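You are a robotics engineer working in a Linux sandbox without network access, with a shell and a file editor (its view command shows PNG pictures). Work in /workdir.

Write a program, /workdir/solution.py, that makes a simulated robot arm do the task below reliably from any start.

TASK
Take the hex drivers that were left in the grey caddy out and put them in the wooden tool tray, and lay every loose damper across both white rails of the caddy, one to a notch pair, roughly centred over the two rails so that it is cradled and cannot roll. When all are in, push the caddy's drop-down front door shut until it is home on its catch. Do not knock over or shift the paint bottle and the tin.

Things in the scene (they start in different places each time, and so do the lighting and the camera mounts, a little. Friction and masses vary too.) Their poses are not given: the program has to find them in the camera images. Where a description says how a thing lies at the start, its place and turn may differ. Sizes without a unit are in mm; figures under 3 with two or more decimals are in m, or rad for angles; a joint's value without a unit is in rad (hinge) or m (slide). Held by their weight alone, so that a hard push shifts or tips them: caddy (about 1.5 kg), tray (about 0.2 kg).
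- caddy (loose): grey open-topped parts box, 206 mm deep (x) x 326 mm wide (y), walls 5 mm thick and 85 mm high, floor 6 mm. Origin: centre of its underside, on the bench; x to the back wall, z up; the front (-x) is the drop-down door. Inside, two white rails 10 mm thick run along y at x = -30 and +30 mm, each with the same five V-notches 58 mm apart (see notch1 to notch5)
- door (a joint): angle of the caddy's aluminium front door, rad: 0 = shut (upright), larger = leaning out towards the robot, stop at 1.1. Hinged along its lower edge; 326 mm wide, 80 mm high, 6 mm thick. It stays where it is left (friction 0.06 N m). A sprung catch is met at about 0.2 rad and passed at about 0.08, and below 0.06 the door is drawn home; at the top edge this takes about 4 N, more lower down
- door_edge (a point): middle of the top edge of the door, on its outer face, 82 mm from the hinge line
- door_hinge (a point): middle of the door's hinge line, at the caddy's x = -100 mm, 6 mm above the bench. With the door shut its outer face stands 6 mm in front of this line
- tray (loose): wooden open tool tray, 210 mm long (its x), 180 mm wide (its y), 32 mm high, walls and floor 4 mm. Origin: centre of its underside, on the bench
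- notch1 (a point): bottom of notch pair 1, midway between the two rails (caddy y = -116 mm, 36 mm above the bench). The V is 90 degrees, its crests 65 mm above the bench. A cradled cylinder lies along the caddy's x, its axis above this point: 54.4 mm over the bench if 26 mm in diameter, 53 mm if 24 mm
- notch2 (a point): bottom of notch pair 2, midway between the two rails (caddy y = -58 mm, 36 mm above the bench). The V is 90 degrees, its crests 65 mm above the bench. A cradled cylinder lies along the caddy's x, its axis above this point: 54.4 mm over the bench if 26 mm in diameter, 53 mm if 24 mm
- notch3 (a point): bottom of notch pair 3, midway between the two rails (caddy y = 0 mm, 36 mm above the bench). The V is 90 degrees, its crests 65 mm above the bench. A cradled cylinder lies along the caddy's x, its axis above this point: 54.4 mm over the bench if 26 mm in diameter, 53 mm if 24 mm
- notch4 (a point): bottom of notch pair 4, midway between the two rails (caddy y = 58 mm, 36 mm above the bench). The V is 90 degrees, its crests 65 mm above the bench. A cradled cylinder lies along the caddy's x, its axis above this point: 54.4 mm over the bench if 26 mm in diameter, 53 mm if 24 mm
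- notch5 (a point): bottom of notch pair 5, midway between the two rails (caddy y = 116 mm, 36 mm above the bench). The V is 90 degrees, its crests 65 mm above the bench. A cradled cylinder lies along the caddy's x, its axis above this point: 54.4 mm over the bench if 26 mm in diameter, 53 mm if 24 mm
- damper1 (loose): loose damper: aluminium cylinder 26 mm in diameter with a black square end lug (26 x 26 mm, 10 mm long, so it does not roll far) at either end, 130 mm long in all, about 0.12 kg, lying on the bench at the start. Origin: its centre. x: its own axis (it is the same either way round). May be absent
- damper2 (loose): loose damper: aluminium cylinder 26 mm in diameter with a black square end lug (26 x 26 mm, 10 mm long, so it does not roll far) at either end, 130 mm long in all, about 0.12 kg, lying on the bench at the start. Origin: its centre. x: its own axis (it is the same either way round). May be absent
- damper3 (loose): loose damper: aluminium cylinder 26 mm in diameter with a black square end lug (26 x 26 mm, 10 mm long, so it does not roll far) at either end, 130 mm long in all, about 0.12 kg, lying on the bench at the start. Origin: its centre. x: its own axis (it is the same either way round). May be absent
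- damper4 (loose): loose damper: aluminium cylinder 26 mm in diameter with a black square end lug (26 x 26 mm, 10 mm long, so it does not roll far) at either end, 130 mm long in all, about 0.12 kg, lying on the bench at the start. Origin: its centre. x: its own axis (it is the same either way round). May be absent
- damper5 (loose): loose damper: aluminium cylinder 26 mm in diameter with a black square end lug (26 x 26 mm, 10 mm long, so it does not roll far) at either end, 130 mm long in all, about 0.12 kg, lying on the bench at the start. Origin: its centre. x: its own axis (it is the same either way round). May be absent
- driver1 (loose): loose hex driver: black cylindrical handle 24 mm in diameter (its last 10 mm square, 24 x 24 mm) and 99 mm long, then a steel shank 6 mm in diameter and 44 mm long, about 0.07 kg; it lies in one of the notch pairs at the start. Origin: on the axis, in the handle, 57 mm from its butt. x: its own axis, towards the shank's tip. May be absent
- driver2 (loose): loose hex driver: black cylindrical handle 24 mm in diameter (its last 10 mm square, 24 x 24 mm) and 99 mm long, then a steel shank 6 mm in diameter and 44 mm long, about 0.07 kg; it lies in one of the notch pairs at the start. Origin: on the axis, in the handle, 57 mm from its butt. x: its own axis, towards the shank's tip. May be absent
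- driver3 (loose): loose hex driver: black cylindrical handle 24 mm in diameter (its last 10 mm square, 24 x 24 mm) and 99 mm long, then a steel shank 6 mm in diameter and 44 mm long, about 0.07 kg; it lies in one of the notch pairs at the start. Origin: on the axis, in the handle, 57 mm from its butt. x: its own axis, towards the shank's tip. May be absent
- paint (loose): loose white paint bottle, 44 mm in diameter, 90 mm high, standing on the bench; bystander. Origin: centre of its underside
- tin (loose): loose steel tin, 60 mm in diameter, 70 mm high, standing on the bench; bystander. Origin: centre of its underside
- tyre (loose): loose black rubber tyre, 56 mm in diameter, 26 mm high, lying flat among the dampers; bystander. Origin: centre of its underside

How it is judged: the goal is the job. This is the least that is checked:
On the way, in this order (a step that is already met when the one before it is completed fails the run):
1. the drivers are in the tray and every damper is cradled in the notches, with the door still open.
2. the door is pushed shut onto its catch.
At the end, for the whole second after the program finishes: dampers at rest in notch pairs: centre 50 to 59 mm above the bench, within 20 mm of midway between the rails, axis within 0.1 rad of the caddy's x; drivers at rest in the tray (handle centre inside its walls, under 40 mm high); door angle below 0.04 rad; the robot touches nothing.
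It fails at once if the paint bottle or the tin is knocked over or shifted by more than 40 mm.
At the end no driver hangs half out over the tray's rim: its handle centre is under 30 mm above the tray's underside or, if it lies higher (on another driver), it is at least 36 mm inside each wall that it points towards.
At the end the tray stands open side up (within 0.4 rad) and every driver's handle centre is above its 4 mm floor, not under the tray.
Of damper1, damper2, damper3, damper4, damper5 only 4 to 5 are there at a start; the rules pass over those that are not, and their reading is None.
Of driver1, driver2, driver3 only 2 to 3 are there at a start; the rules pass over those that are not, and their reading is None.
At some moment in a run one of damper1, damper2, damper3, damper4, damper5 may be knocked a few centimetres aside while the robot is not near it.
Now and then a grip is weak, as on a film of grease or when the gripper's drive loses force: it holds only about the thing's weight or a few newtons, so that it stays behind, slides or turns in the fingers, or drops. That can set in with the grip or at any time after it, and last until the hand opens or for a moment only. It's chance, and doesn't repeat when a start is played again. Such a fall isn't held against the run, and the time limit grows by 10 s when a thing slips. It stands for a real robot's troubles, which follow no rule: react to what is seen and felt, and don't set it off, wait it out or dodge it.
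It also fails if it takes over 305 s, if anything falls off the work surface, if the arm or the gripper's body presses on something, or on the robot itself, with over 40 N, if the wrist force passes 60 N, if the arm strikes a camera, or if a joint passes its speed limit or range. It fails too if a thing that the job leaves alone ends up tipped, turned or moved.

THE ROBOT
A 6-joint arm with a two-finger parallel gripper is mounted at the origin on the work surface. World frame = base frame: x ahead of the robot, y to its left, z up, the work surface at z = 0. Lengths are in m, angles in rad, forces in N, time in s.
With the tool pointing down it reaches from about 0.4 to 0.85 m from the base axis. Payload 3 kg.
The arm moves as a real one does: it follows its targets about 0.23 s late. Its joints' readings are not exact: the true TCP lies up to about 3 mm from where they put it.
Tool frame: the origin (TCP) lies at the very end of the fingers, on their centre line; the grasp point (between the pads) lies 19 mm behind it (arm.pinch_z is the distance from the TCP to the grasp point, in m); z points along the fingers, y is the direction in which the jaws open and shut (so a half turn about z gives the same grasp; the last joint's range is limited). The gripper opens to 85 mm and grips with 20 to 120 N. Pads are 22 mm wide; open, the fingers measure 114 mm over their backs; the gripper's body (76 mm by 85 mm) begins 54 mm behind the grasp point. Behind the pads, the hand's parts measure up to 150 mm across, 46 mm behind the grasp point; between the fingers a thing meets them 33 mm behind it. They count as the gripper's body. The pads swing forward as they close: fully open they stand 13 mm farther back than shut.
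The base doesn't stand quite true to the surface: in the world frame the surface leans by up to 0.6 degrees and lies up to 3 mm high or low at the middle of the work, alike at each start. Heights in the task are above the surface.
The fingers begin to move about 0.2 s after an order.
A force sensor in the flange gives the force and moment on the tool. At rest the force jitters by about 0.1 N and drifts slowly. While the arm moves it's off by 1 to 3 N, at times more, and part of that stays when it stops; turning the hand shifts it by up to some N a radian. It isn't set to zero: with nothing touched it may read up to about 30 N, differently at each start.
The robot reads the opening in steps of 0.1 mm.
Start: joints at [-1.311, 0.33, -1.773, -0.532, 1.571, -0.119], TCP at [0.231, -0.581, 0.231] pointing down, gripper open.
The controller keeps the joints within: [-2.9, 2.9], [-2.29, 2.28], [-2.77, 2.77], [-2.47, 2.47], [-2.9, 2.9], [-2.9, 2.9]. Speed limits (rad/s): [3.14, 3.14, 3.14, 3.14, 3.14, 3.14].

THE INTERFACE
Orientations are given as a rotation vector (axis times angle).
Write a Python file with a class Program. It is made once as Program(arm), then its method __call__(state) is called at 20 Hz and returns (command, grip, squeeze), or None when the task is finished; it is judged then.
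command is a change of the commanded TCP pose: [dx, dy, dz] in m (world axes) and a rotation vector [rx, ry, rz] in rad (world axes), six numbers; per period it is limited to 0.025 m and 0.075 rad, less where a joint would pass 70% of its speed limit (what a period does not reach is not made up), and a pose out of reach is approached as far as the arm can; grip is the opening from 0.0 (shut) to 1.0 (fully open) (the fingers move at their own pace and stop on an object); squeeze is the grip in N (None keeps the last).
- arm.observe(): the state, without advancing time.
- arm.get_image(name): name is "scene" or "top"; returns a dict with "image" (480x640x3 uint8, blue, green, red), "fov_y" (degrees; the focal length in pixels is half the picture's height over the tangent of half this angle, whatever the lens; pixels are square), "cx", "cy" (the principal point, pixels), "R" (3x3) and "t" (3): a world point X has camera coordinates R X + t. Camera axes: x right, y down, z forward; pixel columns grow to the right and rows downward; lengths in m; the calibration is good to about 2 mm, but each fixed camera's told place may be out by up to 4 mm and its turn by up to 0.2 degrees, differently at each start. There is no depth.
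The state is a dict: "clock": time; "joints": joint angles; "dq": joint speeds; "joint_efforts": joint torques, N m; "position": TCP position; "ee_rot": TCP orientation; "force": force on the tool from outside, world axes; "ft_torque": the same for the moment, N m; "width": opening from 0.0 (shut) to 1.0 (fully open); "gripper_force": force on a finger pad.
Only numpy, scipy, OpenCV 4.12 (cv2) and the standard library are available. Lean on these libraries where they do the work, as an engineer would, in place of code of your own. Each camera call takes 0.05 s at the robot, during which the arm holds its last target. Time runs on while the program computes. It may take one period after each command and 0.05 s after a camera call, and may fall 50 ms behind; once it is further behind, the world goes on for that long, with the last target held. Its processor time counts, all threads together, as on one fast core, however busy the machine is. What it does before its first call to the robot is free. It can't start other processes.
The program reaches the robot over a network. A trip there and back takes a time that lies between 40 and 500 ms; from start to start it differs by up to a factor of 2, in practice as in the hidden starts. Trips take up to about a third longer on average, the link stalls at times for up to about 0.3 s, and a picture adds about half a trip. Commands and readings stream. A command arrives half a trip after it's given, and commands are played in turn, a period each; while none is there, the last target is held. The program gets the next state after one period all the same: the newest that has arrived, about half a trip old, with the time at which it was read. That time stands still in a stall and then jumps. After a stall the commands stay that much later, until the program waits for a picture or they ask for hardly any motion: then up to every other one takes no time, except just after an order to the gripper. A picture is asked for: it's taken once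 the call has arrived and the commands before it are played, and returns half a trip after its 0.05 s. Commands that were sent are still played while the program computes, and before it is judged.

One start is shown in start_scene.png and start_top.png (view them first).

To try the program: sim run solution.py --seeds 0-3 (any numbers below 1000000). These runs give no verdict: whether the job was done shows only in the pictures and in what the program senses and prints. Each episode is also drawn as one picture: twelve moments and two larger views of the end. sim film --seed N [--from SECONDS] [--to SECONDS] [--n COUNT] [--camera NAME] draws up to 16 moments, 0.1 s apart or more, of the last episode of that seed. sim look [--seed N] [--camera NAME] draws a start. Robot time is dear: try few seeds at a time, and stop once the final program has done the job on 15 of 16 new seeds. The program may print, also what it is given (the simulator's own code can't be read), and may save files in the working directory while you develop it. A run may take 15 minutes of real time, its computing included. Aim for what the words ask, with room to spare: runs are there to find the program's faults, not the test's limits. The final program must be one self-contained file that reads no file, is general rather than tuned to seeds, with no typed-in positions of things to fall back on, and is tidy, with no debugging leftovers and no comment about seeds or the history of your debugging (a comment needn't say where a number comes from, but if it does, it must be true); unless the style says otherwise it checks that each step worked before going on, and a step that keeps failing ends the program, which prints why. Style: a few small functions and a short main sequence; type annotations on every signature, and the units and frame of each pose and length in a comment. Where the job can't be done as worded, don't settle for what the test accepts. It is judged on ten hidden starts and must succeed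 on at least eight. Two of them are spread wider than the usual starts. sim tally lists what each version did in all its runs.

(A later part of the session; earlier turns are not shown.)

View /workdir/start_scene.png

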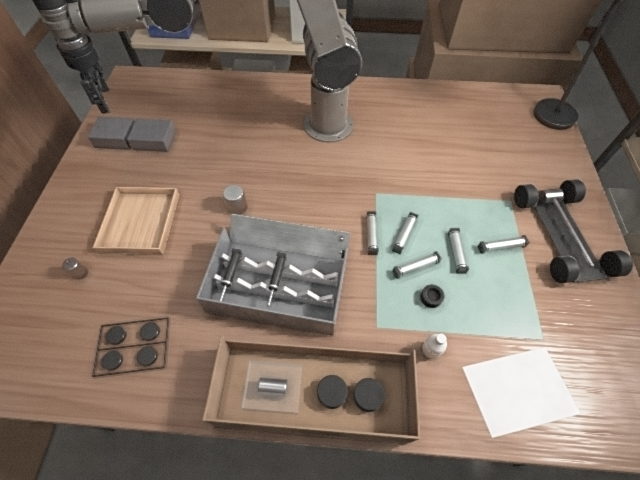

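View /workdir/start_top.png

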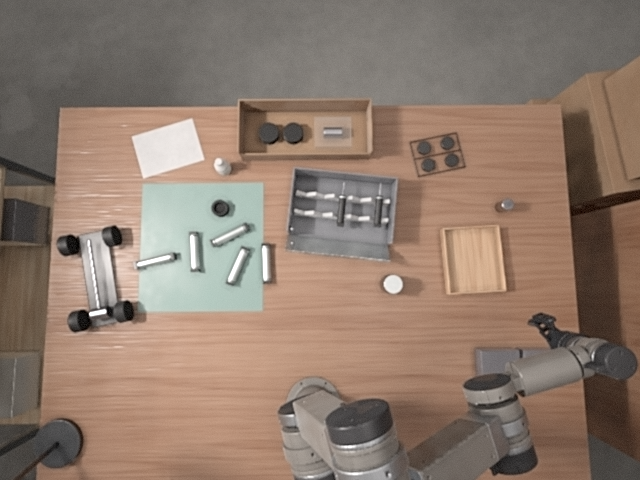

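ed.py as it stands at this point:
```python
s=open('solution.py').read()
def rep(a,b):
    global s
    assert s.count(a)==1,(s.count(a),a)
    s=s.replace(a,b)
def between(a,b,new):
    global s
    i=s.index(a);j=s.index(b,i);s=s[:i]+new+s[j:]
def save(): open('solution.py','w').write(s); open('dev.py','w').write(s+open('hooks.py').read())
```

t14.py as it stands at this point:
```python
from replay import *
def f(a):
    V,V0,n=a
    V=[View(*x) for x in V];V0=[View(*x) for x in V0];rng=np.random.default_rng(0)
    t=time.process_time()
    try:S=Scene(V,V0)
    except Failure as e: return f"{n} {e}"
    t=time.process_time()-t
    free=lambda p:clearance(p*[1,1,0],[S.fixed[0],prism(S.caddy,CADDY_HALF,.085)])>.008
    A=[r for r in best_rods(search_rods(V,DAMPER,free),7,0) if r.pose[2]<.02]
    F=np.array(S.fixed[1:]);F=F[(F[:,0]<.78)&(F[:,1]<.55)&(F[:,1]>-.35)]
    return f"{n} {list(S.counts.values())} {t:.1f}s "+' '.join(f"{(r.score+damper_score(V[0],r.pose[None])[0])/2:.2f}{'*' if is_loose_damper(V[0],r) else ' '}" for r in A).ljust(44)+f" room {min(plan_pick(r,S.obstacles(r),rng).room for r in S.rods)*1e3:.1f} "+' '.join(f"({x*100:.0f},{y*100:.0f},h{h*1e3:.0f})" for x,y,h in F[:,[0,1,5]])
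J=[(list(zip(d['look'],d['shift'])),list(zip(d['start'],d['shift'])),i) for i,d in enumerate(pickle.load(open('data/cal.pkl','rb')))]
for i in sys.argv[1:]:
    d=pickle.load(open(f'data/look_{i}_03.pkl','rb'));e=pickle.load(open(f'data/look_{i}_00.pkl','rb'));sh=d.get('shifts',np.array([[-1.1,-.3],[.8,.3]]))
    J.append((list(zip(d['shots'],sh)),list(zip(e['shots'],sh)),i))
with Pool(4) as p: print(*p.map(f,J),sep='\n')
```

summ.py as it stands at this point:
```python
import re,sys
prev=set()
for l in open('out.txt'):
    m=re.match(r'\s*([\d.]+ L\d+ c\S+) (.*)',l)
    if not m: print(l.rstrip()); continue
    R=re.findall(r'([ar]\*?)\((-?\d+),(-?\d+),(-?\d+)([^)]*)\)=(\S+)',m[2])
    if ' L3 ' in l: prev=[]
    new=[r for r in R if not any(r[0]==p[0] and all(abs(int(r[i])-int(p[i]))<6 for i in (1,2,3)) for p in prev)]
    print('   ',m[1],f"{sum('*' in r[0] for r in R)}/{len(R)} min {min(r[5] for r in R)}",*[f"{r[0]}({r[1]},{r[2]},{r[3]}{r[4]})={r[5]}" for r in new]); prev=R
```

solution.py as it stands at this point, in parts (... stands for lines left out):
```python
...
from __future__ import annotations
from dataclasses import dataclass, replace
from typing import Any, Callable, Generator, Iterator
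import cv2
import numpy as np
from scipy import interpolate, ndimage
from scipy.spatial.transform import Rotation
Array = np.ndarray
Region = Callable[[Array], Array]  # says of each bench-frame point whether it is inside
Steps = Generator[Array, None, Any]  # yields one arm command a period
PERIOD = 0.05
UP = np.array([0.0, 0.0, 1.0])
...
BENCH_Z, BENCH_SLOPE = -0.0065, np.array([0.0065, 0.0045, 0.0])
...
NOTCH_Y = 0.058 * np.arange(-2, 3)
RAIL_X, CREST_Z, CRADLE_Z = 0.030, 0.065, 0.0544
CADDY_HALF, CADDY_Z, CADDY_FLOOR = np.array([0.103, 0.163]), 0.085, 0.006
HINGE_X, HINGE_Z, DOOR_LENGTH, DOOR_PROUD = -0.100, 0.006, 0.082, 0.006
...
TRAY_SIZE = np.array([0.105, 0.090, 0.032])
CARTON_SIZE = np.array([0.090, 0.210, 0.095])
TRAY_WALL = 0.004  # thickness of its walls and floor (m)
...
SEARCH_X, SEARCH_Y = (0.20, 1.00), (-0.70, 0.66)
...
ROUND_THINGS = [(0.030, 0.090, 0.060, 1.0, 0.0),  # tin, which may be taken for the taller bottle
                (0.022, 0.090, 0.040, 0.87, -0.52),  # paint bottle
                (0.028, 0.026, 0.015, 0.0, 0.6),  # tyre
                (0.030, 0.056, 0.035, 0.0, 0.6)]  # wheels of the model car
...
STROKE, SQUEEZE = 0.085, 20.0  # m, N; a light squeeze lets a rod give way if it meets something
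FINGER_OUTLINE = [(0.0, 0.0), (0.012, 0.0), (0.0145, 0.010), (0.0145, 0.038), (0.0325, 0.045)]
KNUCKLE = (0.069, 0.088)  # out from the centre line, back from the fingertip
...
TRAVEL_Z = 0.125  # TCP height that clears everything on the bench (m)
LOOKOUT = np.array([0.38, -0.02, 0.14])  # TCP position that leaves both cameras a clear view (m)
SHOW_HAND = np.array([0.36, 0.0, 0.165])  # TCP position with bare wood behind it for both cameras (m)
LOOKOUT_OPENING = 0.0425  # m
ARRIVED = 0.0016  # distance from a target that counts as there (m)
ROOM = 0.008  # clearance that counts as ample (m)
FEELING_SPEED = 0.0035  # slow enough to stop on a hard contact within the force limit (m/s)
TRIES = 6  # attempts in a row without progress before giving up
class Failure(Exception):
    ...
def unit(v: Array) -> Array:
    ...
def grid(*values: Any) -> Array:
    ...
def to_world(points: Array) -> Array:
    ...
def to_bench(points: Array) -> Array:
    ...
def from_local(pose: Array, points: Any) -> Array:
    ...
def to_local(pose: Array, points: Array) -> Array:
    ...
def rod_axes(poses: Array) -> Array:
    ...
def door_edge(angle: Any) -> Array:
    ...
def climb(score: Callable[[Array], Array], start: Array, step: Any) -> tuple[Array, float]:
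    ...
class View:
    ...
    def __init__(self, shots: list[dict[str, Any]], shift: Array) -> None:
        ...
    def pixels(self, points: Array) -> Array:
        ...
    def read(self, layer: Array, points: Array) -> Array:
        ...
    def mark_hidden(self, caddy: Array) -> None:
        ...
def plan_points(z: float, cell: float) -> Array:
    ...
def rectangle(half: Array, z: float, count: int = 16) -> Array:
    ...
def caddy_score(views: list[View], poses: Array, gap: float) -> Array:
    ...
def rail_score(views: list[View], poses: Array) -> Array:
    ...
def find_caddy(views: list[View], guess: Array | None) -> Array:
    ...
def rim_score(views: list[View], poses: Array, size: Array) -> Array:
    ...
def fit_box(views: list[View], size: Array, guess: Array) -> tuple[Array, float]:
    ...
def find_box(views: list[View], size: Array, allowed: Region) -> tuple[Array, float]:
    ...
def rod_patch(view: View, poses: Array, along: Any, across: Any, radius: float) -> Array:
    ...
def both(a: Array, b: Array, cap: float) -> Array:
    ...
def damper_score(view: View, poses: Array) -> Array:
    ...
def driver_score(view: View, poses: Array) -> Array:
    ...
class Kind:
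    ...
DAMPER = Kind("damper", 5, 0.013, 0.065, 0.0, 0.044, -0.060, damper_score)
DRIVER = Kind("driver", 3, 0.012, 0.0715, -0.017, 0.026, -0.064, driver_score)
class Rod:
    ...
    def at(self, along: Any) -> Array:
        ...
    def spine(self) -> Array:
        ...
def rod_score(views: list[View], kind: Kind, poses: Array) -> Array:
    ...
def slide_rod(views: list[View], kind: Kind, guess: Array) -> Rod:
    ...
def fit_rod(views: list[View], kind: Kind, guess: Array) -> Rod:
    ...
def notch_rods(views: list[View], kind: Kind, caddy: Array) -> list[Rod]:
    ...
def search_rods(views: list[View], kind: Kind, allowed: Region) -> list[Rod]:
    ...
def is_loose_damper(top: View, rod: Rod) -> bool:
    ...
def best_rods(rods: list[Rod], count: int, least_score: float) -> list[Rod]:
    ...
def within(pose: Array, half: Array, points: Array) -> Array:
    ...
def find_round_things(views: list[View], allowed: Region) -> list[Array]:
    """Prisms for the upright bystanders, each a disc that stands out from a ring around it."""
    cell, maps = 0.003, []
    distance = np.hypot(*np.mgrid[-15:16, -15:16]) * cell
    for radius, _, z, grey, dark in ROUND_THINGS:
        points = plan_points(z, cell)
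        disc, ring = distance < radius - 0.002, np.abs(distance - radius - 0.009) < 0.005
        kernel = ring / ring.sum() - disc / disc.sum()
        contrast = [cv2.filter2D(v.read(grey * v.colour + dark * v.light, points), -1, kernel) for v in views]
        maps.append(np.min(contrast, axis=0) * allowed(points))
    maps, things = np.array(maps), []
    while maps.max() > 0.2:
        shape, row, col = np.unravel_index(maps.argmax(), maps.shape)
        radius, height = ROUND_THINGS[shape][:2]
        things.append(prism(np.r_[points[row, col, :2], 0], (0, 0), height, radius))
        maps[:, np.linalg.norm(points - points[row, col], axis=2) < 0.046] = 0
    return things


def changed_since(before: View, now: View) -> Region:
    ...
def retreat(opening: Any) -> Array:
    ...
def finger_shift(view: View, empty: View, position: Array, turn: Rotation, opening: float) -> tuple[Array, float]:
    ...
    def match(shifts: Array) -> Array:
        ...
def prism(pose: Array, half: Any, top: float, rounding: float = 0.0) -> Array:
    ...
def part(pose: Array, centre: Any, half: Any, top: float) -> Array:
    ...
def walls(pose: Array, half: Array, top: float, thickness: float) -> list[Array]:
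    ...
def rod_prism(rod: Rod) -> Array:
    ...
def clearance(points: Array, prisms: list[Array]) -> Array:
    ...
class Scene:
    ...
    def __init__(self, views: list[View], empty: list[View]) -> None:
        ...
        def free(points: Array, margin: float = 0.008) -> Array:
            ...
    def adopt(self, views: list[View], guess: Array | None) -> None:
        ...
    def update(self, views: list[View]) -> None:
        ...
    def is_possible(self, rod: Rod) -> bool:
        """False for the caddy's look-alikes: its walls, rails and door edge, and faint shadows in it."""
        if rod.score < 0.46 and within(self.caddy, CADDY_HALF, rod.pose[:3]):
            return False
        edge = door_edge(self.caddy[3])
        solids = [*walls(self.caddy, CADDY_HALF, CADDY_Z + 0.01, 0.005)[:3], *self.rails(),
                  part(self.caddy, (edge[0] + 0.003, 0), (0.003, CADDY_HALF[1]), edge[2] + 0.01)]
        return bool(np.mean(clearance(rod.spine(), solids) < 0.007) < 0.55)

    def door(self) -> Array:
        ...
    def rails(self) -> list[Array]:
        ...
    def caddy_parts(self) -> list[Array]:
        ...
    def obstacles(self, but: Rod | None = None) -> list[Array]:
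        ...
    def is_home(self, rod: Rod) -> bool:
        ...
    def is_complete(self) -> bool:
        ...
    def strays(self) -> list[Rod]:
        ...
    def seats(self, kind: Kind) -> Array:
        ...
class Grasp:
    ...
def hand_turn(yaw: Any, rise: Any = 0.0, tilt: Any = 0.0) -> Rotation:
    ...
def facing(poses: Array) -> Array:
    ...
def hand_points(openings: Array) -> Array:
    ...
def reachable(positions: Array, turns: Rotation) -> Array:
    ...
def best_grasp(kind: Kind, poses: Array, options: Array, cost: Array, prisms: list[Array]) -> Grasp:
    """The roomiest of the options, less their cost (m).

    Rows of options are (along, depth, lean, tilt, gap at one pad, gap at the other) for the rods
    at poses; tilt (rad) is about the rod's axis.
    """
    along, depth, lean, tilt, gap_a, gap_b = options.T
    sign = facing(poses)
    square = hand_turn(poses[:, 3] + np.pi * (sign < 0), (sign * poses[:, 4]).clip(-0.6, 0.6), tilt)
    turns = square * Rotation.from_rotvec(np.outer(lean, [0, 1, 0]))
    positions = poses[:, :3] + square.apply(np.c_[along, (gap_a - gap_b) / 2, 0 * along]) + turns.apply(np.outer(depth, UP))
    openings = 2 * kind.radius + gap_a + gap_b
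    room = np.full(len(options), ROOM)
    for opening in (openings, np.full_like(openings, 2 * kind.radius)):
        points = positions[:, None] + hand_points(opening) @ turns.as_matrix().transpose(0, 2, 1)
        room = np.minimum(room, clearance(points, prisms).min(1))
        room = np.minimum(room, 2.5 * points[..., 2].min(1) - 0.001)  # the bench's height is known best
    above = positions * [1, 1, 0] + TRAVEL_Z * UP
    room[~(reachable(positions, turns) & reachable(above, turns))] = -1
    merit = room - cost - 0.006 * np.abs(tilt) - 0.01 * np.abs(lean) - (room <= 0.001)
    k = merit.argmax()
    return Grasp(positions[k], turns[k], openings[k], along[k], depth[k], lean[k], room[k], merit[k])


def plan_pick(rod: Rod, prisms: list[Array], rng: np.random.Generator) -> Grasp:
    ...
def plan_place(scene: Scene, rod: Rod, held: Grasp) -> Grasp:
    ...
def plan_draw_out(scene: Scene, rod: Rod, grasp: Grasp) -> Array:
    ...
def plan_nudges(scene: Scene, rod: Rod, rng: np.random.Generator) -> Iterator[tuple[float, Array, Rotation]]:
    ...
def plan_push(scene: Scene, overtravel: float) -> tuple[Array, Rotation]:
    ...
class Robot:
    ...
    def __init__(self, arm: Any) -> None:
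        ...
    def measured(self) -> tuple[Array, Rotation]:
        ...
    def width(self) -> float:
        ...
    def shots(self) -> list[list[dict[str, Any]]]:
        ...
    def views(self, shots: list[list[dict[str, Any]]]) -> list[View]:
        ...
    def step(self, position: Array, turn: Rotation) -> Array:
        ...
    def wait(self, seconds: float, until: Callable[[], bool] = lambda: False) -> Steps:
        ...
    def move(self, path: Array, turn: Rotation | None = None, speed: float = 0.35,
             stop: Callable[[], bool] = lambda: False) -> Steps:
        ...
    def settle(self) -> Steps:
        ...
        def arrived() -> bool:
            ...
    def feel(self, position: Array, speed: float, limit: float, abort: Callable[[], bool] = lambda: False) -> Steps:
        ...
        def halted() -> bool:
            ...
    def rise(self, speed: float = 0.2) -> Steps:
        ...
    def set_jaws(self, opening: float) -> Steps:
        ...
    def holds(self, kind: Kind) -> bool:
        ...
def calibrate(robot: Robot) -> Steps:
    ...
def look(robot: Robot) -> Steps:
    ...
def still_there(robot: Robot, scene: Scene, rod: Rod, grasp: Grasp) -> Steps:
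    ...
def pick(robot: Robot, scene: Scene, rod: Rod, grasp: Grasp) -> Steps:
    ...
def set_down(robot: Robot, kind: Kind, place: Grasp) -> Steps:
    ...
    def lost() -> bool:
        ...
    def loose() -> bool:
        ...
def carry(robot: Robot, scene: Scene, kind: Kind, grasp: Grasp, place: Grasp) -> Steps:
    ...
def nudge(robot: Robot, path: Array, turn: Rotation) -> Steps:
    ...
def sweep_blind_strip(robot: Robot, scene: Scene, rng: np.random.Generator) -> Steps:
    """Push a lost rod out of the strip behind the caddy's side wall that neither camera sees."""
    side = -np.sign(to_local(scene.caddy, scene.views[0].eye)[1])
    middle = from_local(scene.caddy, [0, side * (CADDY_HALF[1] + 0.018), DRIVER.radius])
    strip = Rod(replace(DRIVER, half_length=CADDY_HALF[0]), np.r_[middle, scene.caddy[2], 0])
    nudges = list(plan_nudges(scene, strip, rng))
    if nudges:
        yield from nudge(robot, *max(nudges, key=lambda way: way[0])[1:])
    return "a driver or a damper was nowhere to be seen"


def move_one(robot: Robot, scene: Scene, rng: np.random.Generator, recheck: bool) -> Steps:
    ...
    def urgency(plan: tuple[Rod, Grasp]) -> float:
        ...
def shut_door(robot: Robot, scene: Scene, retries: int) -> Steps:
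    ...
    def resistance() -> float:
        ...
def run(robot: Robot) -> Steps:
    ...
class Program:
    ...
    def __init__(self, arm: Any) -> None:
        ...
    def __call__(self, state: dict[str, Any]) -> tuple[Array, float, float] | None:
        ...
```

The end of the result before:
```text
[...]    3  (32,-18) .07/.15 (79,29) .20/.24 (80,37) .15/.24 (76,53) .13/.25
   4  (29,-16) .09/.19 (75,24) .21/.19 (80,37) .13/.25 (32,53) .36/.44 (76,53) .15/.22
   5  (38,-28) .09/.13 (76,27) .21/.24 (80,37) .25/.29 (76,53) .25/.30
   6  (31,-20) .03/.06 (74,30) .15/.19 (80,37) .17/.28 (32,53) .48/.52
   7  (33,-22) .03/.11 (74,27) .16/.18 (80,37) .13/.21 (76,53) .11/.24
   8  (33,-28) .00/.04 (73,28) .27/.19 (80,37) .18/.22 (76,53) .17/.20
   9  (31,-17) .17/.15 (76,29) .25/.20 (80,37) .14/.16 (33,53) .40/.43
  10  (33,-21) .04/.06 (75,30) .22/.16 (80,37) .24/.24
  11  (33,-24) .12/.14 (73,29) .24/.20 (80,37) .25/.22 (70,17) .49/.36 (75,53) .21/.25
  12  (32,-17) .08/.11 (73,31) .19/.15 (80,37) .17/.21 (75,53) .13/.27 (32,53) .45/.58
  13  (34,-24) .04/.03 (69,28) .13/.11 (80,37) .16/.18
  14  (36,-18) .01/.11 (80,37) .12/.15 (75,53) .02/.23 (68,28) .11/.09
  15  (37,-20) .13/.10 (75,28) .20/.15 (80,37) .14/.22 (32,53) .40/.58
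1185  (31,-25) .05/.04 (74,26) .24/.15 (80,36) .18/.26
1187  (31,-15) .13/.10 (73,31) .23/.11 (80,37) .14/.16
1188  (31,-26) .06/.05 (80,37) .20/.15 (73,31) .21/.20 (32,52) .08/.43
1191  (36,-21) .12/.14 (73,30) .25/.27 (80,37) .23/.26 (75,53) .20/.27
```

```bash
cd /workdir && cat > e.py <<'E'
from ed import *
rep('''        maps.append(np.min(contrast, axis=0) * allowed(points))
''','''        colour = cv2.filter2D(np.mean([v.read(v.colour, points) for v in views], axis=0), -1, disc / disc.sum())
        maps.append(np.min(contrast, axis=0) * allowed(points) * (grey * colour < 0.3))
''')
rep('''    positions = poses[:, :3] + square.apply(np.c_[along, (gap_a - gap_b) / 2, 0 * along]) + turns.apply(np.outer(depth, UP))
''','''    centres = poses[:, :3] + square.apply(np.c_[along, (gap_a - gap_b) / 2, 0 * along])
    positions = centres + turns.apply(np.outer(depth, UP))
''')
save()
E
python3 e.py; export OMP_NUM_THREADS=1; python3 t14.py 1185 1187 1188 1191 | cut -c1-14,58-; unset OMP_NUM_THREADS;  sim run dev.py --seeds 100,102,104,105 > out.txt; python3 summ.py
```

```text
0 [2, 4] 3.3s   room 7.8 (35,-26,h90) (55,29,h26) (71,21,h90) (76,53,h90)
1 [3, 5] 3.4s   room 8.0 (72,17,h90) (30,-19,h90) (53,14,h26) (75,53,h90)
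2 [3, 5] 3.3s   room 2.6 (29,-17,h90) (65,19,h26) (73,22,h90) (76,54,h90)
3 [2, 4] 3.0s   room 8.0 (32,-18,h90) (43,25,h26) (76,53,h90)
4 [2, 4] 3.2s   room 8.0 (29,-16,h90) (75,24,h90) (69,19,h26) (76,53,h90)
5 [2, 4] 3.2s   room 8.0 (38,-28,h90) (76,27,h90) (50,20,h26) (76,53,h90)
6 [3, 5] 3.7s   room 8.0 (31,-20,h90) (74,30,h90) (32,38,h56)
7 [2, 4] 3.0s   room 8.0 (33,-22,h90) (74,27,h90) (47,33,h56) (76,53,h90)
8 [3, 4] 3.0s   room 7.6 (33,-28,h90) (65,21,h26) (73,28,h90) (76,53,h90)
9 [2, 5] 3.5s   room 6.1 (31,-17,h90) (37,35,h26) (76,29,h90)
10 [3, 5] 3.1s   room 8.0 (33,-21,h90) (75,30,h90) (49,19,h26)
11 [2, 5] 3.3s   room 8.0 (33,-24,h90) (65,26,h26) (73,29,h90) (75,53,h90)
12 [2, 5] 3.7s   room 7.3 (32,-17,h90) (54,20,h26) (73,31,h90) (75,53,h90)
13 [3, 5] 3.6s   room 7.6 (34,-24,h90) (40,28,h26) (69,28,h90)
14 [2, 5] 3.7s   room 8.0 (36,-18,h90) (69,18,h56) (75,53,h90) (68,28,h90)
15 [3, 5] 3.4s   room 8.0 (37,-20,h90) (75,28,h90) (41,46,h26)
1185 [2, 4] 3.     room 7.5 (31,-25,h90) (74,26,h90) (52,25,h26)
1187 [3, 5] 3.     room 7.9 (31,-15,h90) (34,34,h26) (73,31,h90)
1188 [3, 5] 3.     room 6.1 (31,-26,h90) (46,49,h26) (73,31,h90) (32,52,h90)
1191 [3, 4] 2.     room 6.9 (36,-21,h90) (35,40,h26) (73,30,h90) (75,53,h90)
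seed 100: ran (134.5 s, 19.07 s of it while the program computed)
  peaks (forces smoothed over 0.04 s; joint_speed as a share of its limit): {'wrist_N': 10.67, 'joint_speed': 0.52}
  printed:
    id 12550 shifts [ 0.9  0.5  1.2 -0.3]
    12.7 L3 c(650,4,-0.107,d0.73) 0/6 min 0.58 a(-189,133,13)=0.64 a(-315,199,13)=0.92 a(-42,318,13)=0.82 a(-294,448,13)=0.84 r(5,-115,53)=0.58 r(18,1,53)=0.62
    31.8 L4 c(650,4,-0.107,d0.73) 1/6 min 0.57 r*(1,-52,16)=0.91
    47.4 L5 c(650,4,-0.109,d0.73) 2/6 min 0.61 r*(0,0,16)=0.89
    66.2 L6 c(650,4,-0.109,d0.73) 3/6 min 0.61 a*(-1,-116,54)=1.00
    83.9 L7 c(650,4,-0.109,d0.73) 4/6 min 0.60 a*(0,-57,54)=0.95
    102.8 L8 c(650,4,-0.109,d0.73) 5/6 min 0.60 a*(0,1,54)=0.91
            tight [room 8.0 al -33 d 9 op 48 tilt 0.00] [room 4.6 al -33 d 9 op 33 tilt 0.00]
    120.2 L9 c(651,4,-0.109,d0.74) 6/6 min 0.88 a*(-1,60,54)=0.92
    130.1 L10 c(654,3,-0.110,d0.02) 6/6 min 0.88
    Done: the drivers are in the tray, the dampers are cradled and the door is shut.
seed 102: ran (172.51 s, 24.35 s of it while the program computed)
  peaks (forces smoothed over 0.04 s; joint_speed as a share of its limit): {'wrist_N': 4.92, 'joint_speed': 0.51}
  printed:
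    id 12552 shifts [-1.7 -1.1  0.6 -0.4]
    13.3 L3 c(615,-56,-0.050,d0.85) 0/8 min 0.70 a(2,219,13)=1.07 a(-177,283,13)=1.10 a(-90,353,13)=1.00 a(-300,413,13)=0.89 a(-179,431,13)=0.92 r(17,-115,53)=0.83 r(15,1,53)=0.70 r(7,59,53)=0.77
    32.9 L4 c(615,-56,-0.050,d0.85) 1/8 min 0.78 r*(0,-48,16)=0.88
            tight [room 8.0 al -17 d 14 op 40 tilt 0.22] [room 6.2 al -17 d 14 op 31 tilt 0.00]
    49.0 L5 c(615,-56,-0.047,d0.85) 2/8 min 0.76 r*(-1,1,16)=0.92
            tight [room 8.0 al -11 d 14 op 46 tilt 0.00] [room 5.5 al -11 d 14 op 31 tilt 0.00]
    65.9 L6 c(615,-56,-0.049,d0.85) 3/8 min 0.75 r*(-0,51,16)=0.75
    84.8 L7 c(615,-56,-0.049,d0.85) 4/8 min 0.74 a*(2,-116,54)=0.96
    103.3 L8 c(615,-56,-0.049,d0.85) 5/8 min 0.74 a*(1,-56,54)=0.93
    121.8 L9 c(615,-56,-0.046,d0.85) 6/8 min 0.74 a*(2,2,54)=0.91
    140.8 L10 c(615,-56,-0.047,d0.86) 7/8 min 0.74 a*(1,60,54)=0.91
            tight [room 6.1 al 0 d 5 op 48 tilt 0.22] [room 8.0 al 0 d 5 op 33 tilt 0.00]
    157.7 L11 c(615,-56,-0.049,d0.86) 8/8 min 0.74 a*(-1,117,54)=1.02
    167.9 L12 c(619,-56,-0.045,d0.04) 8/8 min 0.73
    Done: the drivers are in the tray, the dampers are cradled and the door is shut.
seed 104: ran (178.52 s, 24.46 s of it while the program computed)
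  peaks (forces smoothed over 0.04 s; joint_speed as a share of its limit): {'wrist_N': 6.76, 'joint_speed': 0.52}
  printed:
    id 12554 shifts [-1.   1.1  0.9  1.1]
    12.7 L3 c(568,-146,-0.090,d0.69) 0/7 min 0.83 a(-9,427,13)=1.16 a(-114,464,13)=1.18 a(-302,478,13)=1.16 a(-78,549,13)=1.06 a(-237,613,13)=0.93 r(10,1,53)=0.83 r(9,58,53)=0.88
    32.4 L4 c(568,-146,-0.090,d0.69) 1/7 min 0.90 a(-3,423,13)=1.25 a(-80,456,13)=1.17 r*(6,-44,23 p0.14)=1.03
            tight [room 8.0 al -11 d 14 op 46 tilt 0.00] [room 2.3 al -11 d 14 op 31 tilt 0.00]
    48.8 L5 c(568,-145,-0.089,d0.69) 2/7 min 0.91 r*(1,-50,16)=1.00 r*(-1,-2,16)=1.00
    67.4 L6 c(568,-146,-0.089,d0.69) 3/7 min 0.91 a*(1,-114,54)=1.12
    77 s: damper: it slipped out of the fingers
    78.8 L7 c(568,-146,-0.089,d0.69) 3/7 min 0.91
    95.9 L8 c(568,-145,-0.089,d0.69) 4/7 min 0.91 a*(1,-56,54)=1.08
    106 s: damper: it slipped out of the fingers
    108.6 L9 c(568,-145,-0.089,d0.68) 4/7 min 0.91 r*(6,-44,24 p0.14)=0.99
    126.6 L10 c(568,-146,-0.089,d0.69) 5/7 min 0.91 a*(2,3,54)=1.06 r*(1,-50,16)=1.00
    145.4 L11 c(568,-146,-0.090,d0.69) 6/7 min 0.91 a*(1,60,54)=1.06
    164.4 L12 c(568,-146,-0.091,d0.69) 7/7 min 0.99 a*(2,118,54)=1.16
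    174.1 L13 c(570,-145,-0.089,d0.03) 7/7 min 0.99
    Done: the drivers are in the tray, the dampers are cradled and the door is shut.
seed 105: ran (163.83 s, 23.29 s of it while the program computed)
  peaks (forces smoothed over 0.04 s; joint_speed as a share of its limit): {'wrist_N': 6.27, 'joint_speed': 0.52}
  printed:
    id 12551 shifts [-2.8 -2.  -0.1 -1.9]
    12.7 L3 c(589,-133,0.000,d0.66) 0/7 min 0.67 a(-177,233,13)=1.33 a(-84,324,13)=1.11 a(-249,410,13)=0.83 a(-85,447,13)=1.02 r(11,-116,53)=0.75 r(15,1,53)=0.67 r(19,58,53)=0.75
    32.3 L4 c(589,-133,-0.001,d0.66) 1/7 min 0.77 a(-222,254,13)=1.31 r*(0,-48,16)=0.87
            tight [room 8.0 al -17 d 14 op 46 tilt 0.00] [room 6.5 al -17 d 14 op 31 tilt 0.00]
    48.9 L5 c(589,-132,-0.001,d0.66) 2/7 min 0.80 r*(1,0,16)=0.89
    65.0 L6 c(589,-132,0.000,d0.67) 3/7 min 0.79 r*(0,52,16)=0.86
    83.0 L7 c(589,-132,-0.001,d0.67) 4/7 min 0.79 a*(0,-115,54)=1.03
    100.8 L8 c(589,-132,0.000,d0.67) 5/7 min 0.80 a*(-1,-57,54)=1.00
    118.9 L9 c(589,-132,0.000,d0.67) 6/7 min 0.79 a*(1,1,54)=0.98
    129 s: damper: it slipped out of the fingers
    131.5 L10 c(589,-132,0.000,d0.67) 6/7 min 0.79
    149.4 L11 c(590,-132,0.000,d0.67) 7/7 min 0.79 a*(-1,60,54)=0.98
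    159.4 L12 c(593,-132,0.000,d0.01) 7/7 min 0.80
    Done: the drivers are in the tray, the dampers are cradled and the door is shut.
seed 100 drawn, picture: /workdir/pics/film_68_100.png
seed 102 drawn, picture: /workdir/pics/film_68_102.png
seed 104 drawn, picture: /workdir/pics/film_68_104.png
seed 105 drawn, picture: /workdir/pics/film_68_105.png
4 run
```

View /workdir/pics/film_68_100.png

```bash
cd /workdir && cat dev.py inject.py > devdrop.py && sim run devdrop.py --seeds 13-15 > out.txt; python3 summ.py
```

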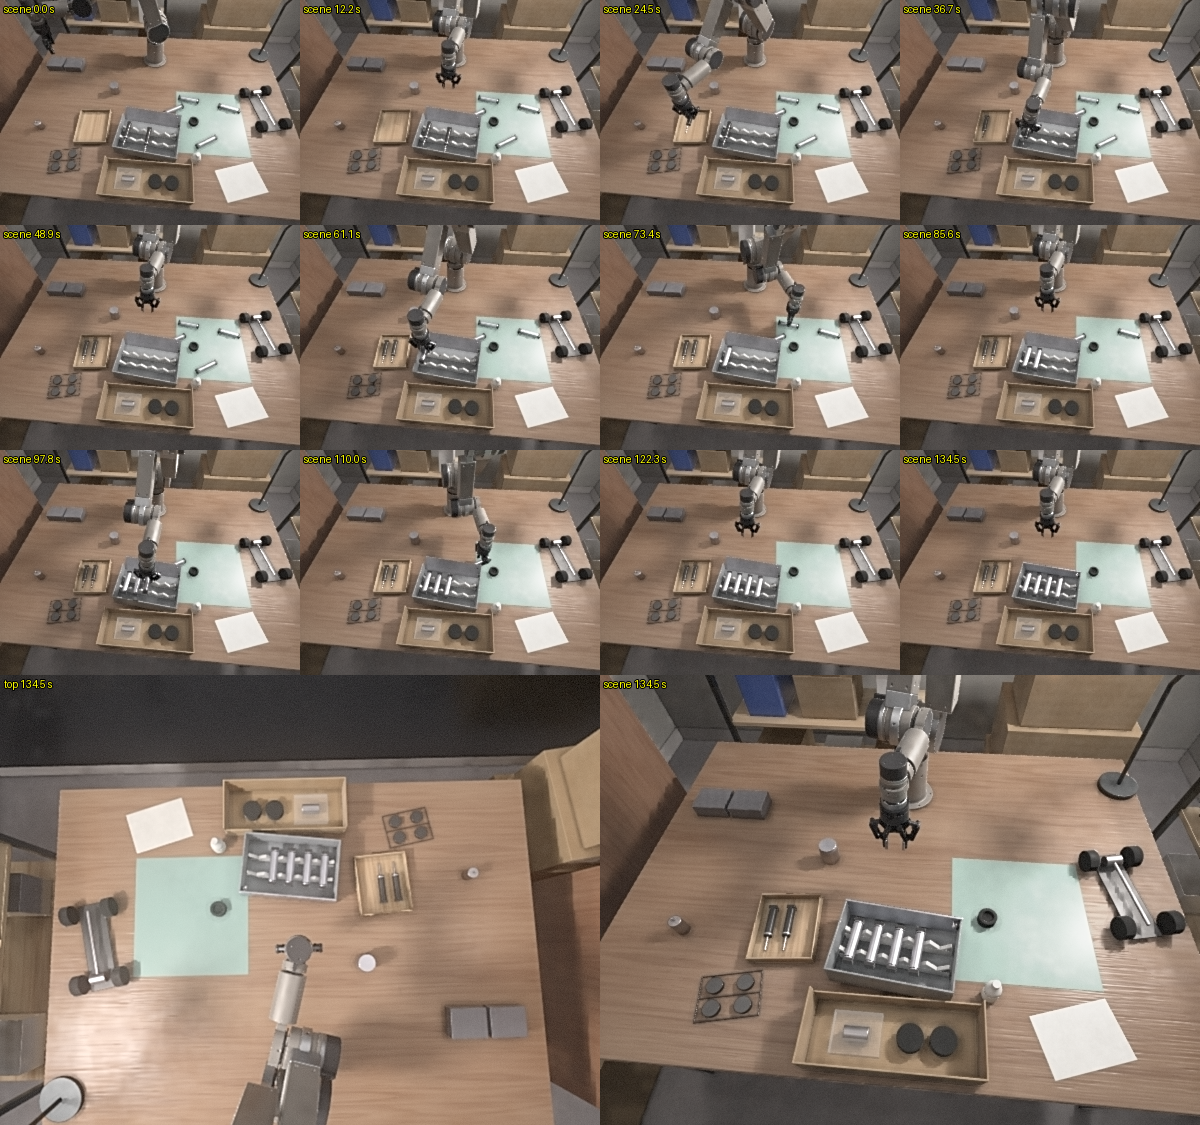

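```text
seed 13: ran (240.19 s, 42.46 s of it while the program computed)
  peaks (forces smoothed over 0.04 s; joint_speed as a share of its limit): {'wrist_N': 7.51, 'joint_speed': 0.52}
  printed:
    id 24541 shifts [-1.  -0.7  0.7 -0.1]
    12.9 L3 c(637,-46,-0.062,d0.83) 0/8 min 0.67 a(-158,212,13)=0.89 a(7,257,13)=1.14 a(-186,324,13)=1.19 a(-120,440,13)=0.89 a(-263,436,13)=0.95 r(16,-115,53)=0.79 r(15,1,53)=0.67 r(6,59,53)=0.79
       DROP driver -0.155
    25 s: driver: it slipped out of the fingers
    27.1 L4 c(637,-46,-0.062,d0.83) 0/8 min 0.79 r(37,-295,12)=0.98
    44.7 L5 c(637,-45,-0.061,d0.83) 1/8 min 0.77 r*(-1,-49,16)=1.04
    62.4 L6 c(637,-45,-0.060,d0.83) 2/8 min 0.90 a(-148,262,13)=0.95 r*(-1,-2,16)=1.05
    79.4 L7 c(637,-45,-0.059,d0.83) 3/8 min 0.85 r*(-0,48,16)=0.85
       DROP damper 0.19
    93 s: damper: it slipped out of the fingers
    95.0 L8 c(637,-45,-0.062,d0.83) 3/8 min 0.85 a(-1,183,13)=0.92
    113.2 L9 c(637,-46,-0.062,d0.83) 4/8 min 0.85 a*(1,-115,54)=1.01
       DROP damper 0.039
    126 s: damper: it slipped out of the fingers
    128.1 L10 c(637,-46,-0.060,d0.83) 4/8 min 0.79 a(18,1,54)=0.79
    143.9 L11 c(637,-46,-0.060,d0.83) 5/8 min 0.86 a*(5,-57,54)=0.87
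    163.4 L12 c(637,-46,-0.061,d0.83) 6/8 min 0.85 a*(2,1,54)=0.92
            tight [room 8.0 al -33 d 9 op 48 tilt 0.00] [room 4.6 al -33 d 9 op 33 tilt 0.00]
    180.8 L13 c(637,-46,-0.060,d0.83) 7/8 min 0.85 a*(0,59,54)=0.95
    207.5 L14 c(637,-45,-0.061,d0.84) 7/8 min 0.82 a(-156,176,13)=0.82
            tight [room 8.0 al -44 d 9 op 48 tilt 0.00] [room 3.0 al -44 d 9 op 33 tilt 0.00]
    224.6 L15 c(637,-45,-0.061,d0.83) 8/8 min 0.85 a*(-5,117,54)=1.05
    234.8 L16 c(640,-45,-0.061,d0.04) 8/8 min 0.86
    Done: the drivers are in the tray, the dampers are cradled and the door is shut.
seed 14: stopped at 325.01 s: out of time (325.01 s, 91.67 s of it while the program computed)
  peaks (forces smoothed over 0.04 s; joint_speed as a share of its limit): {'wrist_N': 8.93, 'joint_speed': 0.62}
  printed:
    id 24544 shifts [-1.4  0.8  1.5  0.4]
    12.5 L3 c(629,-154,0.089,d0.64) 0/7 min 0.64 a(-123,262,13)=1.00 a(-131,402,13)=0.83 a(-266,494,13)=0.89 a(-32,522,13)=1.06 a(-160,541,13)=0.78 r(17,-115,53)=0.68 r(15,59,53)=0.64
       DROP driver -0.192
    25 s: driver: it slipped out of the fingers
    27.2 L4 c(629,-153,0.088,d0.64) 0/6 min 0.70
    29.7 L5 c(629,-153,0.088,d0.64) 0/6 min 0.70
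    47.0 L6 c(629,-152,0.089,d0.64) 1/6 min 0.79 r*(-1,-48,16)=0.98
    50.2 L7 c(629,-152,0.089,d0.64) 1/6 min 0.79 a(-154,293,13)=0.94
       DROP damper 0.165
    61 s: damper: it slipped out of the fingers
    63.3 L8 c(629,-152,0.089,d0.64) 2/6 min 0.78 a*(9,116,54)=1.03
    66.6 L9 c(629,-152,0.089,d0.64) 2/6 min 0.79
    84.7 L10 c(629,-152,0.089,d0.64) 3/6 min 0.78 a*(3,-117,54)=0.98
    88.2 L11 c(629,-152,0.090,d0.64) 3/6 min 0.78
       DROP damper 0.091
    101 s: damper: it slipped out of the fingers
    103.1 L12 c(629,-152,0.089,d0.64) 4/6 min 0.78 a*(6,58,54)=0.99
    106.6 L13 c(629,-152,0.089,d0.64) 4/6 min 0.78
    115 s: damper: it slipped out of the fingers
    117.7 L14 c(629,-152,0.089,d0.64) 4/6 min 0.78
    121.1 L15 c(630,-152,0.090,d0.65) 4/6 min 0.77
    130 s: damper: it slipped out of the fingers
    132.6 L16 c(629,-152,0.089,d0.64) 4/6 min 0.79
    136.2 L17 c(629,-152,0.090,d0.64) 4/6 min 0.79
    154.7 L18 c(630,-152,0.090,d0.65) 5/6 min 0.84 a*(3,-58,54)=0.95
    158.4 L19 c(630,-152,0.090,d0.65) 5/6 min 0.84
    177.5 L20 c(630,-152,0.090,d0.65) 6/6 min 0.97 a*(2,0,54)=1.00
    181.3 L21 c(630,-152,0.090,d0.65) 6/6 min 0.97
    205 s: a driver or a damper was nowhere to be seen
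    208.5 L22 c(630,-152,0.090,d0.65) 6/6 min 0.97
    212.5 L23 c(630,-152,0.090,d0.65) 6/6 min 0.97
    238 s: a driver or a damper was nowhere to be seen
    240.7 L24 c(630,-152,0.090,d0.65) 6/6 min 0.98
    244.7 L25 c(630,-152,0.090,d0.65) 6/6 min 0.98
    269 s: a driver or a damper was nowhere to be seen
    272.4 L26 c(630,-152,0.090,d0.65) 6/6 min 0.97
    276.4 L27 c(630,-152,0.090,d0.65) 6/6 min 0.97
    301 s: a driver or a damper was nowhere to be seen
    304.7 L28 c(630,-152,0.090,d0.65) 6/6 min 0.97
    308.7 L29 c(630,-152,0.090,d0.65) 6/6 min 0.97
seed 15: ran (81.37 s, 16.34 s of it while the program computed)
  peaks (forces smoothed over 0.04 s; joint_speed as a share of its limit): {'wrist_N': 2.09, 'joint_speed': 0.52}
  printed:
    id 24542 shifts [-1.1  0.1  0.8  0.6]
    12.7 L3 c(624,-122,-0.109,d0.63) 0/8 min 0.69 a(-20,284,13)=0.97 a(-221,307,13)=0.70 a(-274,385,13)=0.73 a(-23,419,13)=0.78 a(-125,554,13)=0.88 r(8,-115,53)=0.69 r(12,1,53)=0.76 r(13,59,53)=0.77
       DROP driver -0.195
    24 s: driver: it slipped out of the fingers
    26.6 L4 c(624,-123,-0.110,d0.63) 0/8 min 0.33 r(-39,-174,110)=0.33
    34 s: driver: the fingers did not close on it
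    36.1 L5 c(624,-123,-0.110,d0.63) 0/8 min 0.34 a(-152,276,13)=0.75
    44 s: driver: the fingers did not close on it
    46.2 L6 c(624,-123,-0.109,d0.63) 0/8 min 0.34
    53 s: driver: the fingers did not close on it
    55.7 L7 c(624,-122,-0.110,d0.63) 0/8 min 0.34
    63 s: driver: the fingers did not close on it
    65.4 L8 c(624,-123,-0.109,d0.63) 0/8 min 0.34
    73 s: driver: the fingers did not close on it
    75.0 L9 c(624,-123,-0.110,d0.63) 0/7 min 0.69
    77.9 L10 c(624,-123,-0.110,d0.63) 0/7 min 0.70
    Gave up: no progress in 6 tries; driver: the fingers did not close on it.
seed 13 drawn, picture: /workdir/pics/film_71_13.png
seed 14 drawn, picture: /workdir/pics/film_71_14.png
seed 15 drawn, picture: /workdir/pics/film_71_15.png
3 run
```

```bash
cd /workdir && cat show.py; python3 - <<'E'
import pickle,cv2,numpy as np,u
from solution import *
o=[]
for i,k in((24544,4),(24544,22),(24542,4)):
    d=pickle.load(open(f'data/look_{i}_{k:02d}.pkl','rb'))
    for s,sh in zip(d['shots'],d['shifts']):
        v=View(s,sh);c=v.pixels(from_local(d['caddy'],[0,-.18,.03])).astype(int)
        im=np.mean([x['image'] for x in s],0)[c[1]-60:c[1]+60,c[0]-70:c[0]+70]
        o.append(cv2.resize(im,None,fx=4,fy=4,interpolation=cv2.INTER_CUBIC))
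        print(v.eye)
cv2.imwrite('pics/a.png',u.grid(o,2).clip(0,255).astype('uint8'))
E
```

View /workdir/pics/a.png

```text
import sys,pickle,u
from solution import *
import t3; t3.DAMPER=DAMPER
o=[]
for a in sys.argv[1:]:
    i,k=a.split(':'); d=pickle.load(open(f'data/look_{i}_{int(k):02d}.pkl','rb'))
    V=[View(a,s) for a,s in zip(d['shots'],d['shifts'])]
    rods=[Rod(DAMPER if n=='damper' else DRIVER,p,s) for n,p,s in d['rods']]
    A,B=t3.draw(zip(V,[a[0]['image'] for a in d['shots']]),d['caddy'],d['tray'],np.array([9,9,0.]),rods,2)
    o+=[A[280:680,80:1080],B[300:700,220:1220]]
cv2.imwrite('pics/a.png',u.grid(o,2))
[ 0.40270087 -0.0115762   1.26518084]
[1.02535661 0.04276886 0.91437527]
[ 0.40270087 -0.0115762   1.26518084]
[1.02535661 0.04276886 0.91437527]
[ 0.37755547 -0.00522347  1.27262063]
[1.00864995 0.02962893 0.90774366]
```

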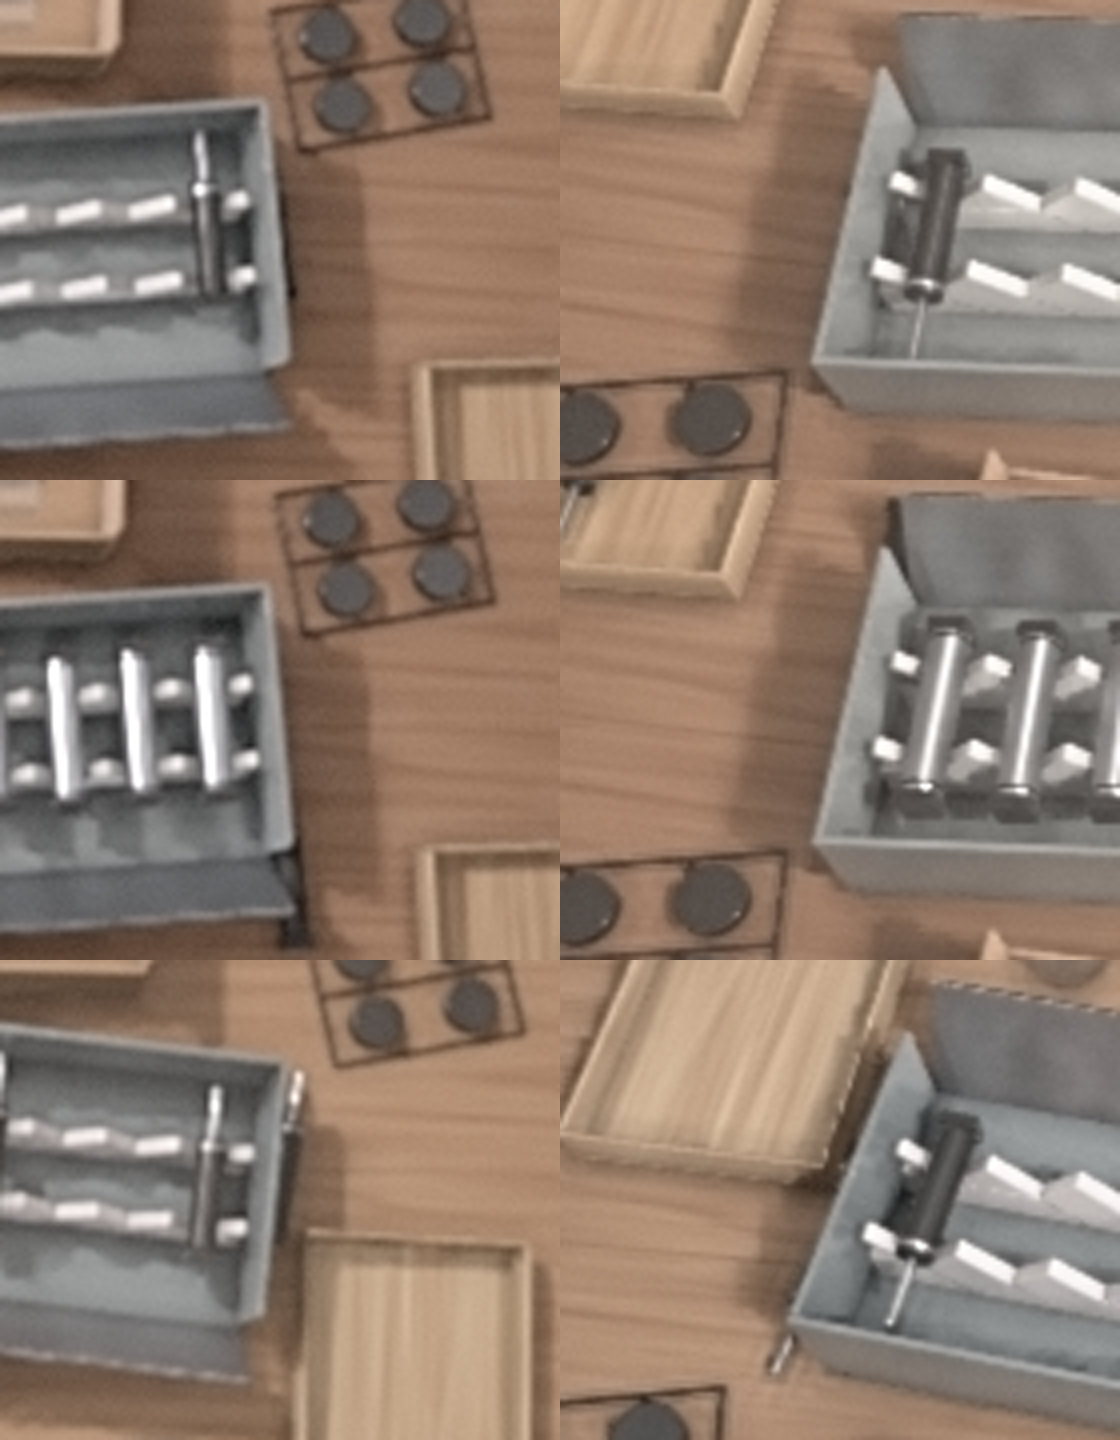

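```bash
cd /workdir && cat > e.py <<'E'
from ed import *
rep('''        """False for the caddy's look-alikes: its walls, rails and door edge, and faint shadows in it."""
        if rod.score < 0.46 and within(self.caddy, CADDY_HALF, rod.pose[:3]):''','''        """False for look-alikes: the caddy's walls, rails and door edge, and faint finds in it or in mid-air."""
        if rod.score < 0.46 and (rod.pose[2] > 0.06 or within(self.caddy, CADDY_HALF, rod.pose[:3])):''')
rep('''    nudges = list(plan_nudges(scene, strip, rng))
    if nudges:
        yield from nudge(robot, *max(nudges, key=lambda way: way[0])[1:])
''','''    nudges = list(plan_nudges(scene, strip, rng))
    if nudges:  # the farther the better
        yield from nudge(robot, *max(nudges, key=lambda way: way[0] + 0.2 * np.linalg.norm(way[1][1] - way[1][0]))[1:])
''')
rep('''        yield from nudge(robot, *max(nudges, key=lambda way: way[0] + 0.2 * np.linalg.norm(way[1][1] - way[1][0]))[1:])
''','''        _, path, turn = max(nudges, key=lambda way: way[0] + 0.2 * np.linalg.norm(way[1][1] - way[1][0]))
        yield from nudge(robot, path, turn)
''')
save()
E
python3 e.py; cat dev.py inject.py > devdrop.py && sim run devdrop.py --seeds 14-15 > out.txt; python3 summ.py
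```

```bash
cd /workdir && python3 - <<'E'
import ast,re
s=open('solution.py').read();t=ast.parse(s)
for n in ast.walk(t):
    if isinstance(n,ast.FunctionDef):
        if n.returns is None or any(a.annotation is None and a.arg!='self' for a in n.args.args): print('ann',n.name)
        if not ast.get_docstring(n): print('nodoc',n.name,end='; ')
print()
names=set(re.findall(r'[A-Za-z_]\w+',s))
print([n for n in names if len(re.findall(r'\b'+n+r'\b',s))==1 and (n.isupper() or re.search(r'def '+n+r'\b|import.*'+n,s))])
print([(i+1,len(l)) for i,l in enumerate(s.split('\n')) if len(l)>115])
E
```

```text
seed 14: ran (213.92 s, 49.32 s of it while the program computed)
  peaks (forces smoothed over 0.04 s; joint_speed as a share of its limit): {'wrist_N': 6.86, 'joint_speed': 0.62}
  printed:
    id 4931 shifts [-1.4  0.8  1.5  0.4]
    12.5 L3 c(629,-154,0.089,d0.64) 0/7 min 0.64 a(-123,262,13)=1.00 a(-131,402,13)=0.83 a(-266,494,13)=0.89 a(-32,522,13)=1.06 a(-160,541,13)=0.78 r(17,-115,53)=0.68 r(15,59,53)=0.64
       DROP driver -0.192
    24 s: driver: it slipped out of the fingers
    26.7 L4 c(629,-153,0.086,d0.64) 0/6 min 0.71
    29.2 L5 c(629,-153,0.086,d0.64) 0/6 min 0.71
    46.5 L6 c(629,-152,0.088,d0.64) 1/6 min 0.78 r*(-0,-49,16)=1.01
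    49.8 L7 c(629,-153,0.086,d0.64) 1/6 min 0.78 a(-155,293,13)=0.94
       DROP damper 0.165
    61 s: damper: it slipped out of the fingers
    62.9 L8 c(629,-153,0.086,d0.64) 2/6 min 0.78 a*(9,116,54)=1.04
    66.1 L9 c(629,-153,0.086,d0.64) 2/6 min 0.78
    84.3 L10 c(629,-153,0.086,d0.64) 3/6 min 0.78 a*(3,-116,54)=0.97
    87.8 L11 c(629,-153,0.086,d0.64) 3/6 min 0.78
       DROP damper 0.091
    101 s: damper: it slipped out of the fingers
    102.9 L12 c(630,-153,0.086,d0.65) 4/6 min 0.78 a*(10,58,54)=0.80
    106.7 L13 c(630,-153,0.086,d0.64) 4/6 min 0.78
    125.1 L14 c(630,-152,0.088,d0.65) 5/6 min 0.78 a*(2,-58,54)=0.93
    128.8 L15 c(630,-153,0.088,d0.65) 5/6 min 0.78
    148.0 L16 c(630,-152,0.088,d0.65) 6/6 min 0.81 a*(3,1,54)=0.99
    152.0 L17 c(630,-153,0.088,d0.65) 6/6 min 0.81
    178 s: a driver or a damper was nowhere to be seen
    181.2 L18 c(630,-152,0.090,d0.66) 6/7 min 0.47 r(-153,-189,12)=0.47
            tight [room 7.9 al -24 d 5 op 46 tilt 0.00] [room 7.5 al -24 d 5 op 31 tilt 0.12]
    198.7 L19 c(630,-152,0.090,d0.66) 7/7 min 0.81 r*(1,-5,16)=0.95
    209.0 L20 c(633,-151,0.089,d0.04) 7/7 min 0.79
    Done: the drivers are in the tray, the dampers are cradled and the door is shut.
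seed 15: ran (189.83 s, 32.11 s of it while the program computed)
  peaks (forces smoothed over 0.04 s; joint_speed as a share of its limit): {'wrist_N': 5.05, 'joint_speed': 0.52}
  printed:
    id 4932 shifts [-1.1  0.1  0.8  0.6]
    12.7 L3 c(624,-122,-0.109,d0.63) 0/8 min 0.69 a(-20,284,13)=0.97 a(-221,307,13)=0.70 a(-274,385,13)=0.73 a(-23,419,13)=0.78 a(-125,554,13)=0.88 r(8,-115,53)=0.69 r(12,1,53)=0.76 r(13,59,53)=0.77
       DROP driver -0.195
    24 s: driver: it slipped out of the fingers
    25.9 L4 c(624,-122,-0.109,d0.63) 0/8 min 0.70 r(63,-233,12)=0.89
    43.4 L5 c(624,-122,-0.109,d0.63) 1/8 min 0.70 a(-152,275,13)=0.74 r*(1,-47,16)=1.01
            tight [room 8.0 al -11 d 14 op 40 tilt 0.22] [room 5.3 al -11 d 14 op 31 tilt 0.00]
    60.6 L6 c(624,-121,-0.110,d0.62) 2/8 min 0.73 r*(1,2,16)=0.94
            tight [room 8.0 al -17 d 5 op 46 tilt 0.12] [room 5.4 al -17 d 5 op 31 tilt 0.00]
    77.6 L7 c(624,-121,-0.111,d0.62) 3/8 min 0.72 r*(2,46,16)=0.92
       DROP damper 0.163
    89 s: damper: it slipped out of the fingers
    90.7 L8 c(624,-121,-0.110,d0.63) 4/8 min 0.70 a*(3,117,54)=0.99
    108.4 L9 c(624,-121,-0.109,d0.63) 5/8 min 0.73 a*(-0,-116,54)=0.96
       DROP damper 0.128
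    121 s: damper: it slipped out of the fingers
    123.1 L10 c(624,-121,-0.109,d0.62) 5/8 min 0.73 a(1,98,74)=0.92
            tight [room 5.1 al 0 d 5 op 48 tilt 0.32] [room 8.0 al 0 d 5 op 33 tilt 0.00]
    137.6 L11 c(624,-121,-0.109,d0.63) 6/8 min 0.73 a*(0,-57,54)=0.95
    156.4 L12 c(624,-121,-0.109,d0.63) 7/8 min 0.87 a*(1,1,54)=0.91
    175.1 L13 c(625,-121,-0.109,d0.64) 8/8 min 0.92 a*(2,60,54)=0.95
    185.1 L14 c(627,-121,-0.110,d0.03) 8/8 min 0.90
    Done: the drivers are in the tray, the dampers are cradled and the door is shut.
seed 14 drawn, picture: /workdir/pics/film_73_14.png
seed 15 drawn, picture: /workdir/pics/film_73_15.png
2 run
```

```text
nodoc unit; nodoc rod_prism; nodoc pixels; nodoc read; nodoc match; nodoc rails; nodoc caddy_parts; nodoc obstacles; nodoc is_complete; nodoc __init__; nodoc measured; nodoc shots; nodoc views; nodoc wait; nodoc rise; nodoc holds; nodoc lost; nodoc loose; nodoc urgency; nodoc resistance; nodoc __init__; nodoc __call__; nodoc free; nodoc arrived; nodoc halted; 
['__call__', 'numpy', 'interp', 'annotations', 'BORDER_CONSTANT', 'MORPH_OPEN', 'ZYX', 'An']
[(889, 116), (1071, 117)]
```

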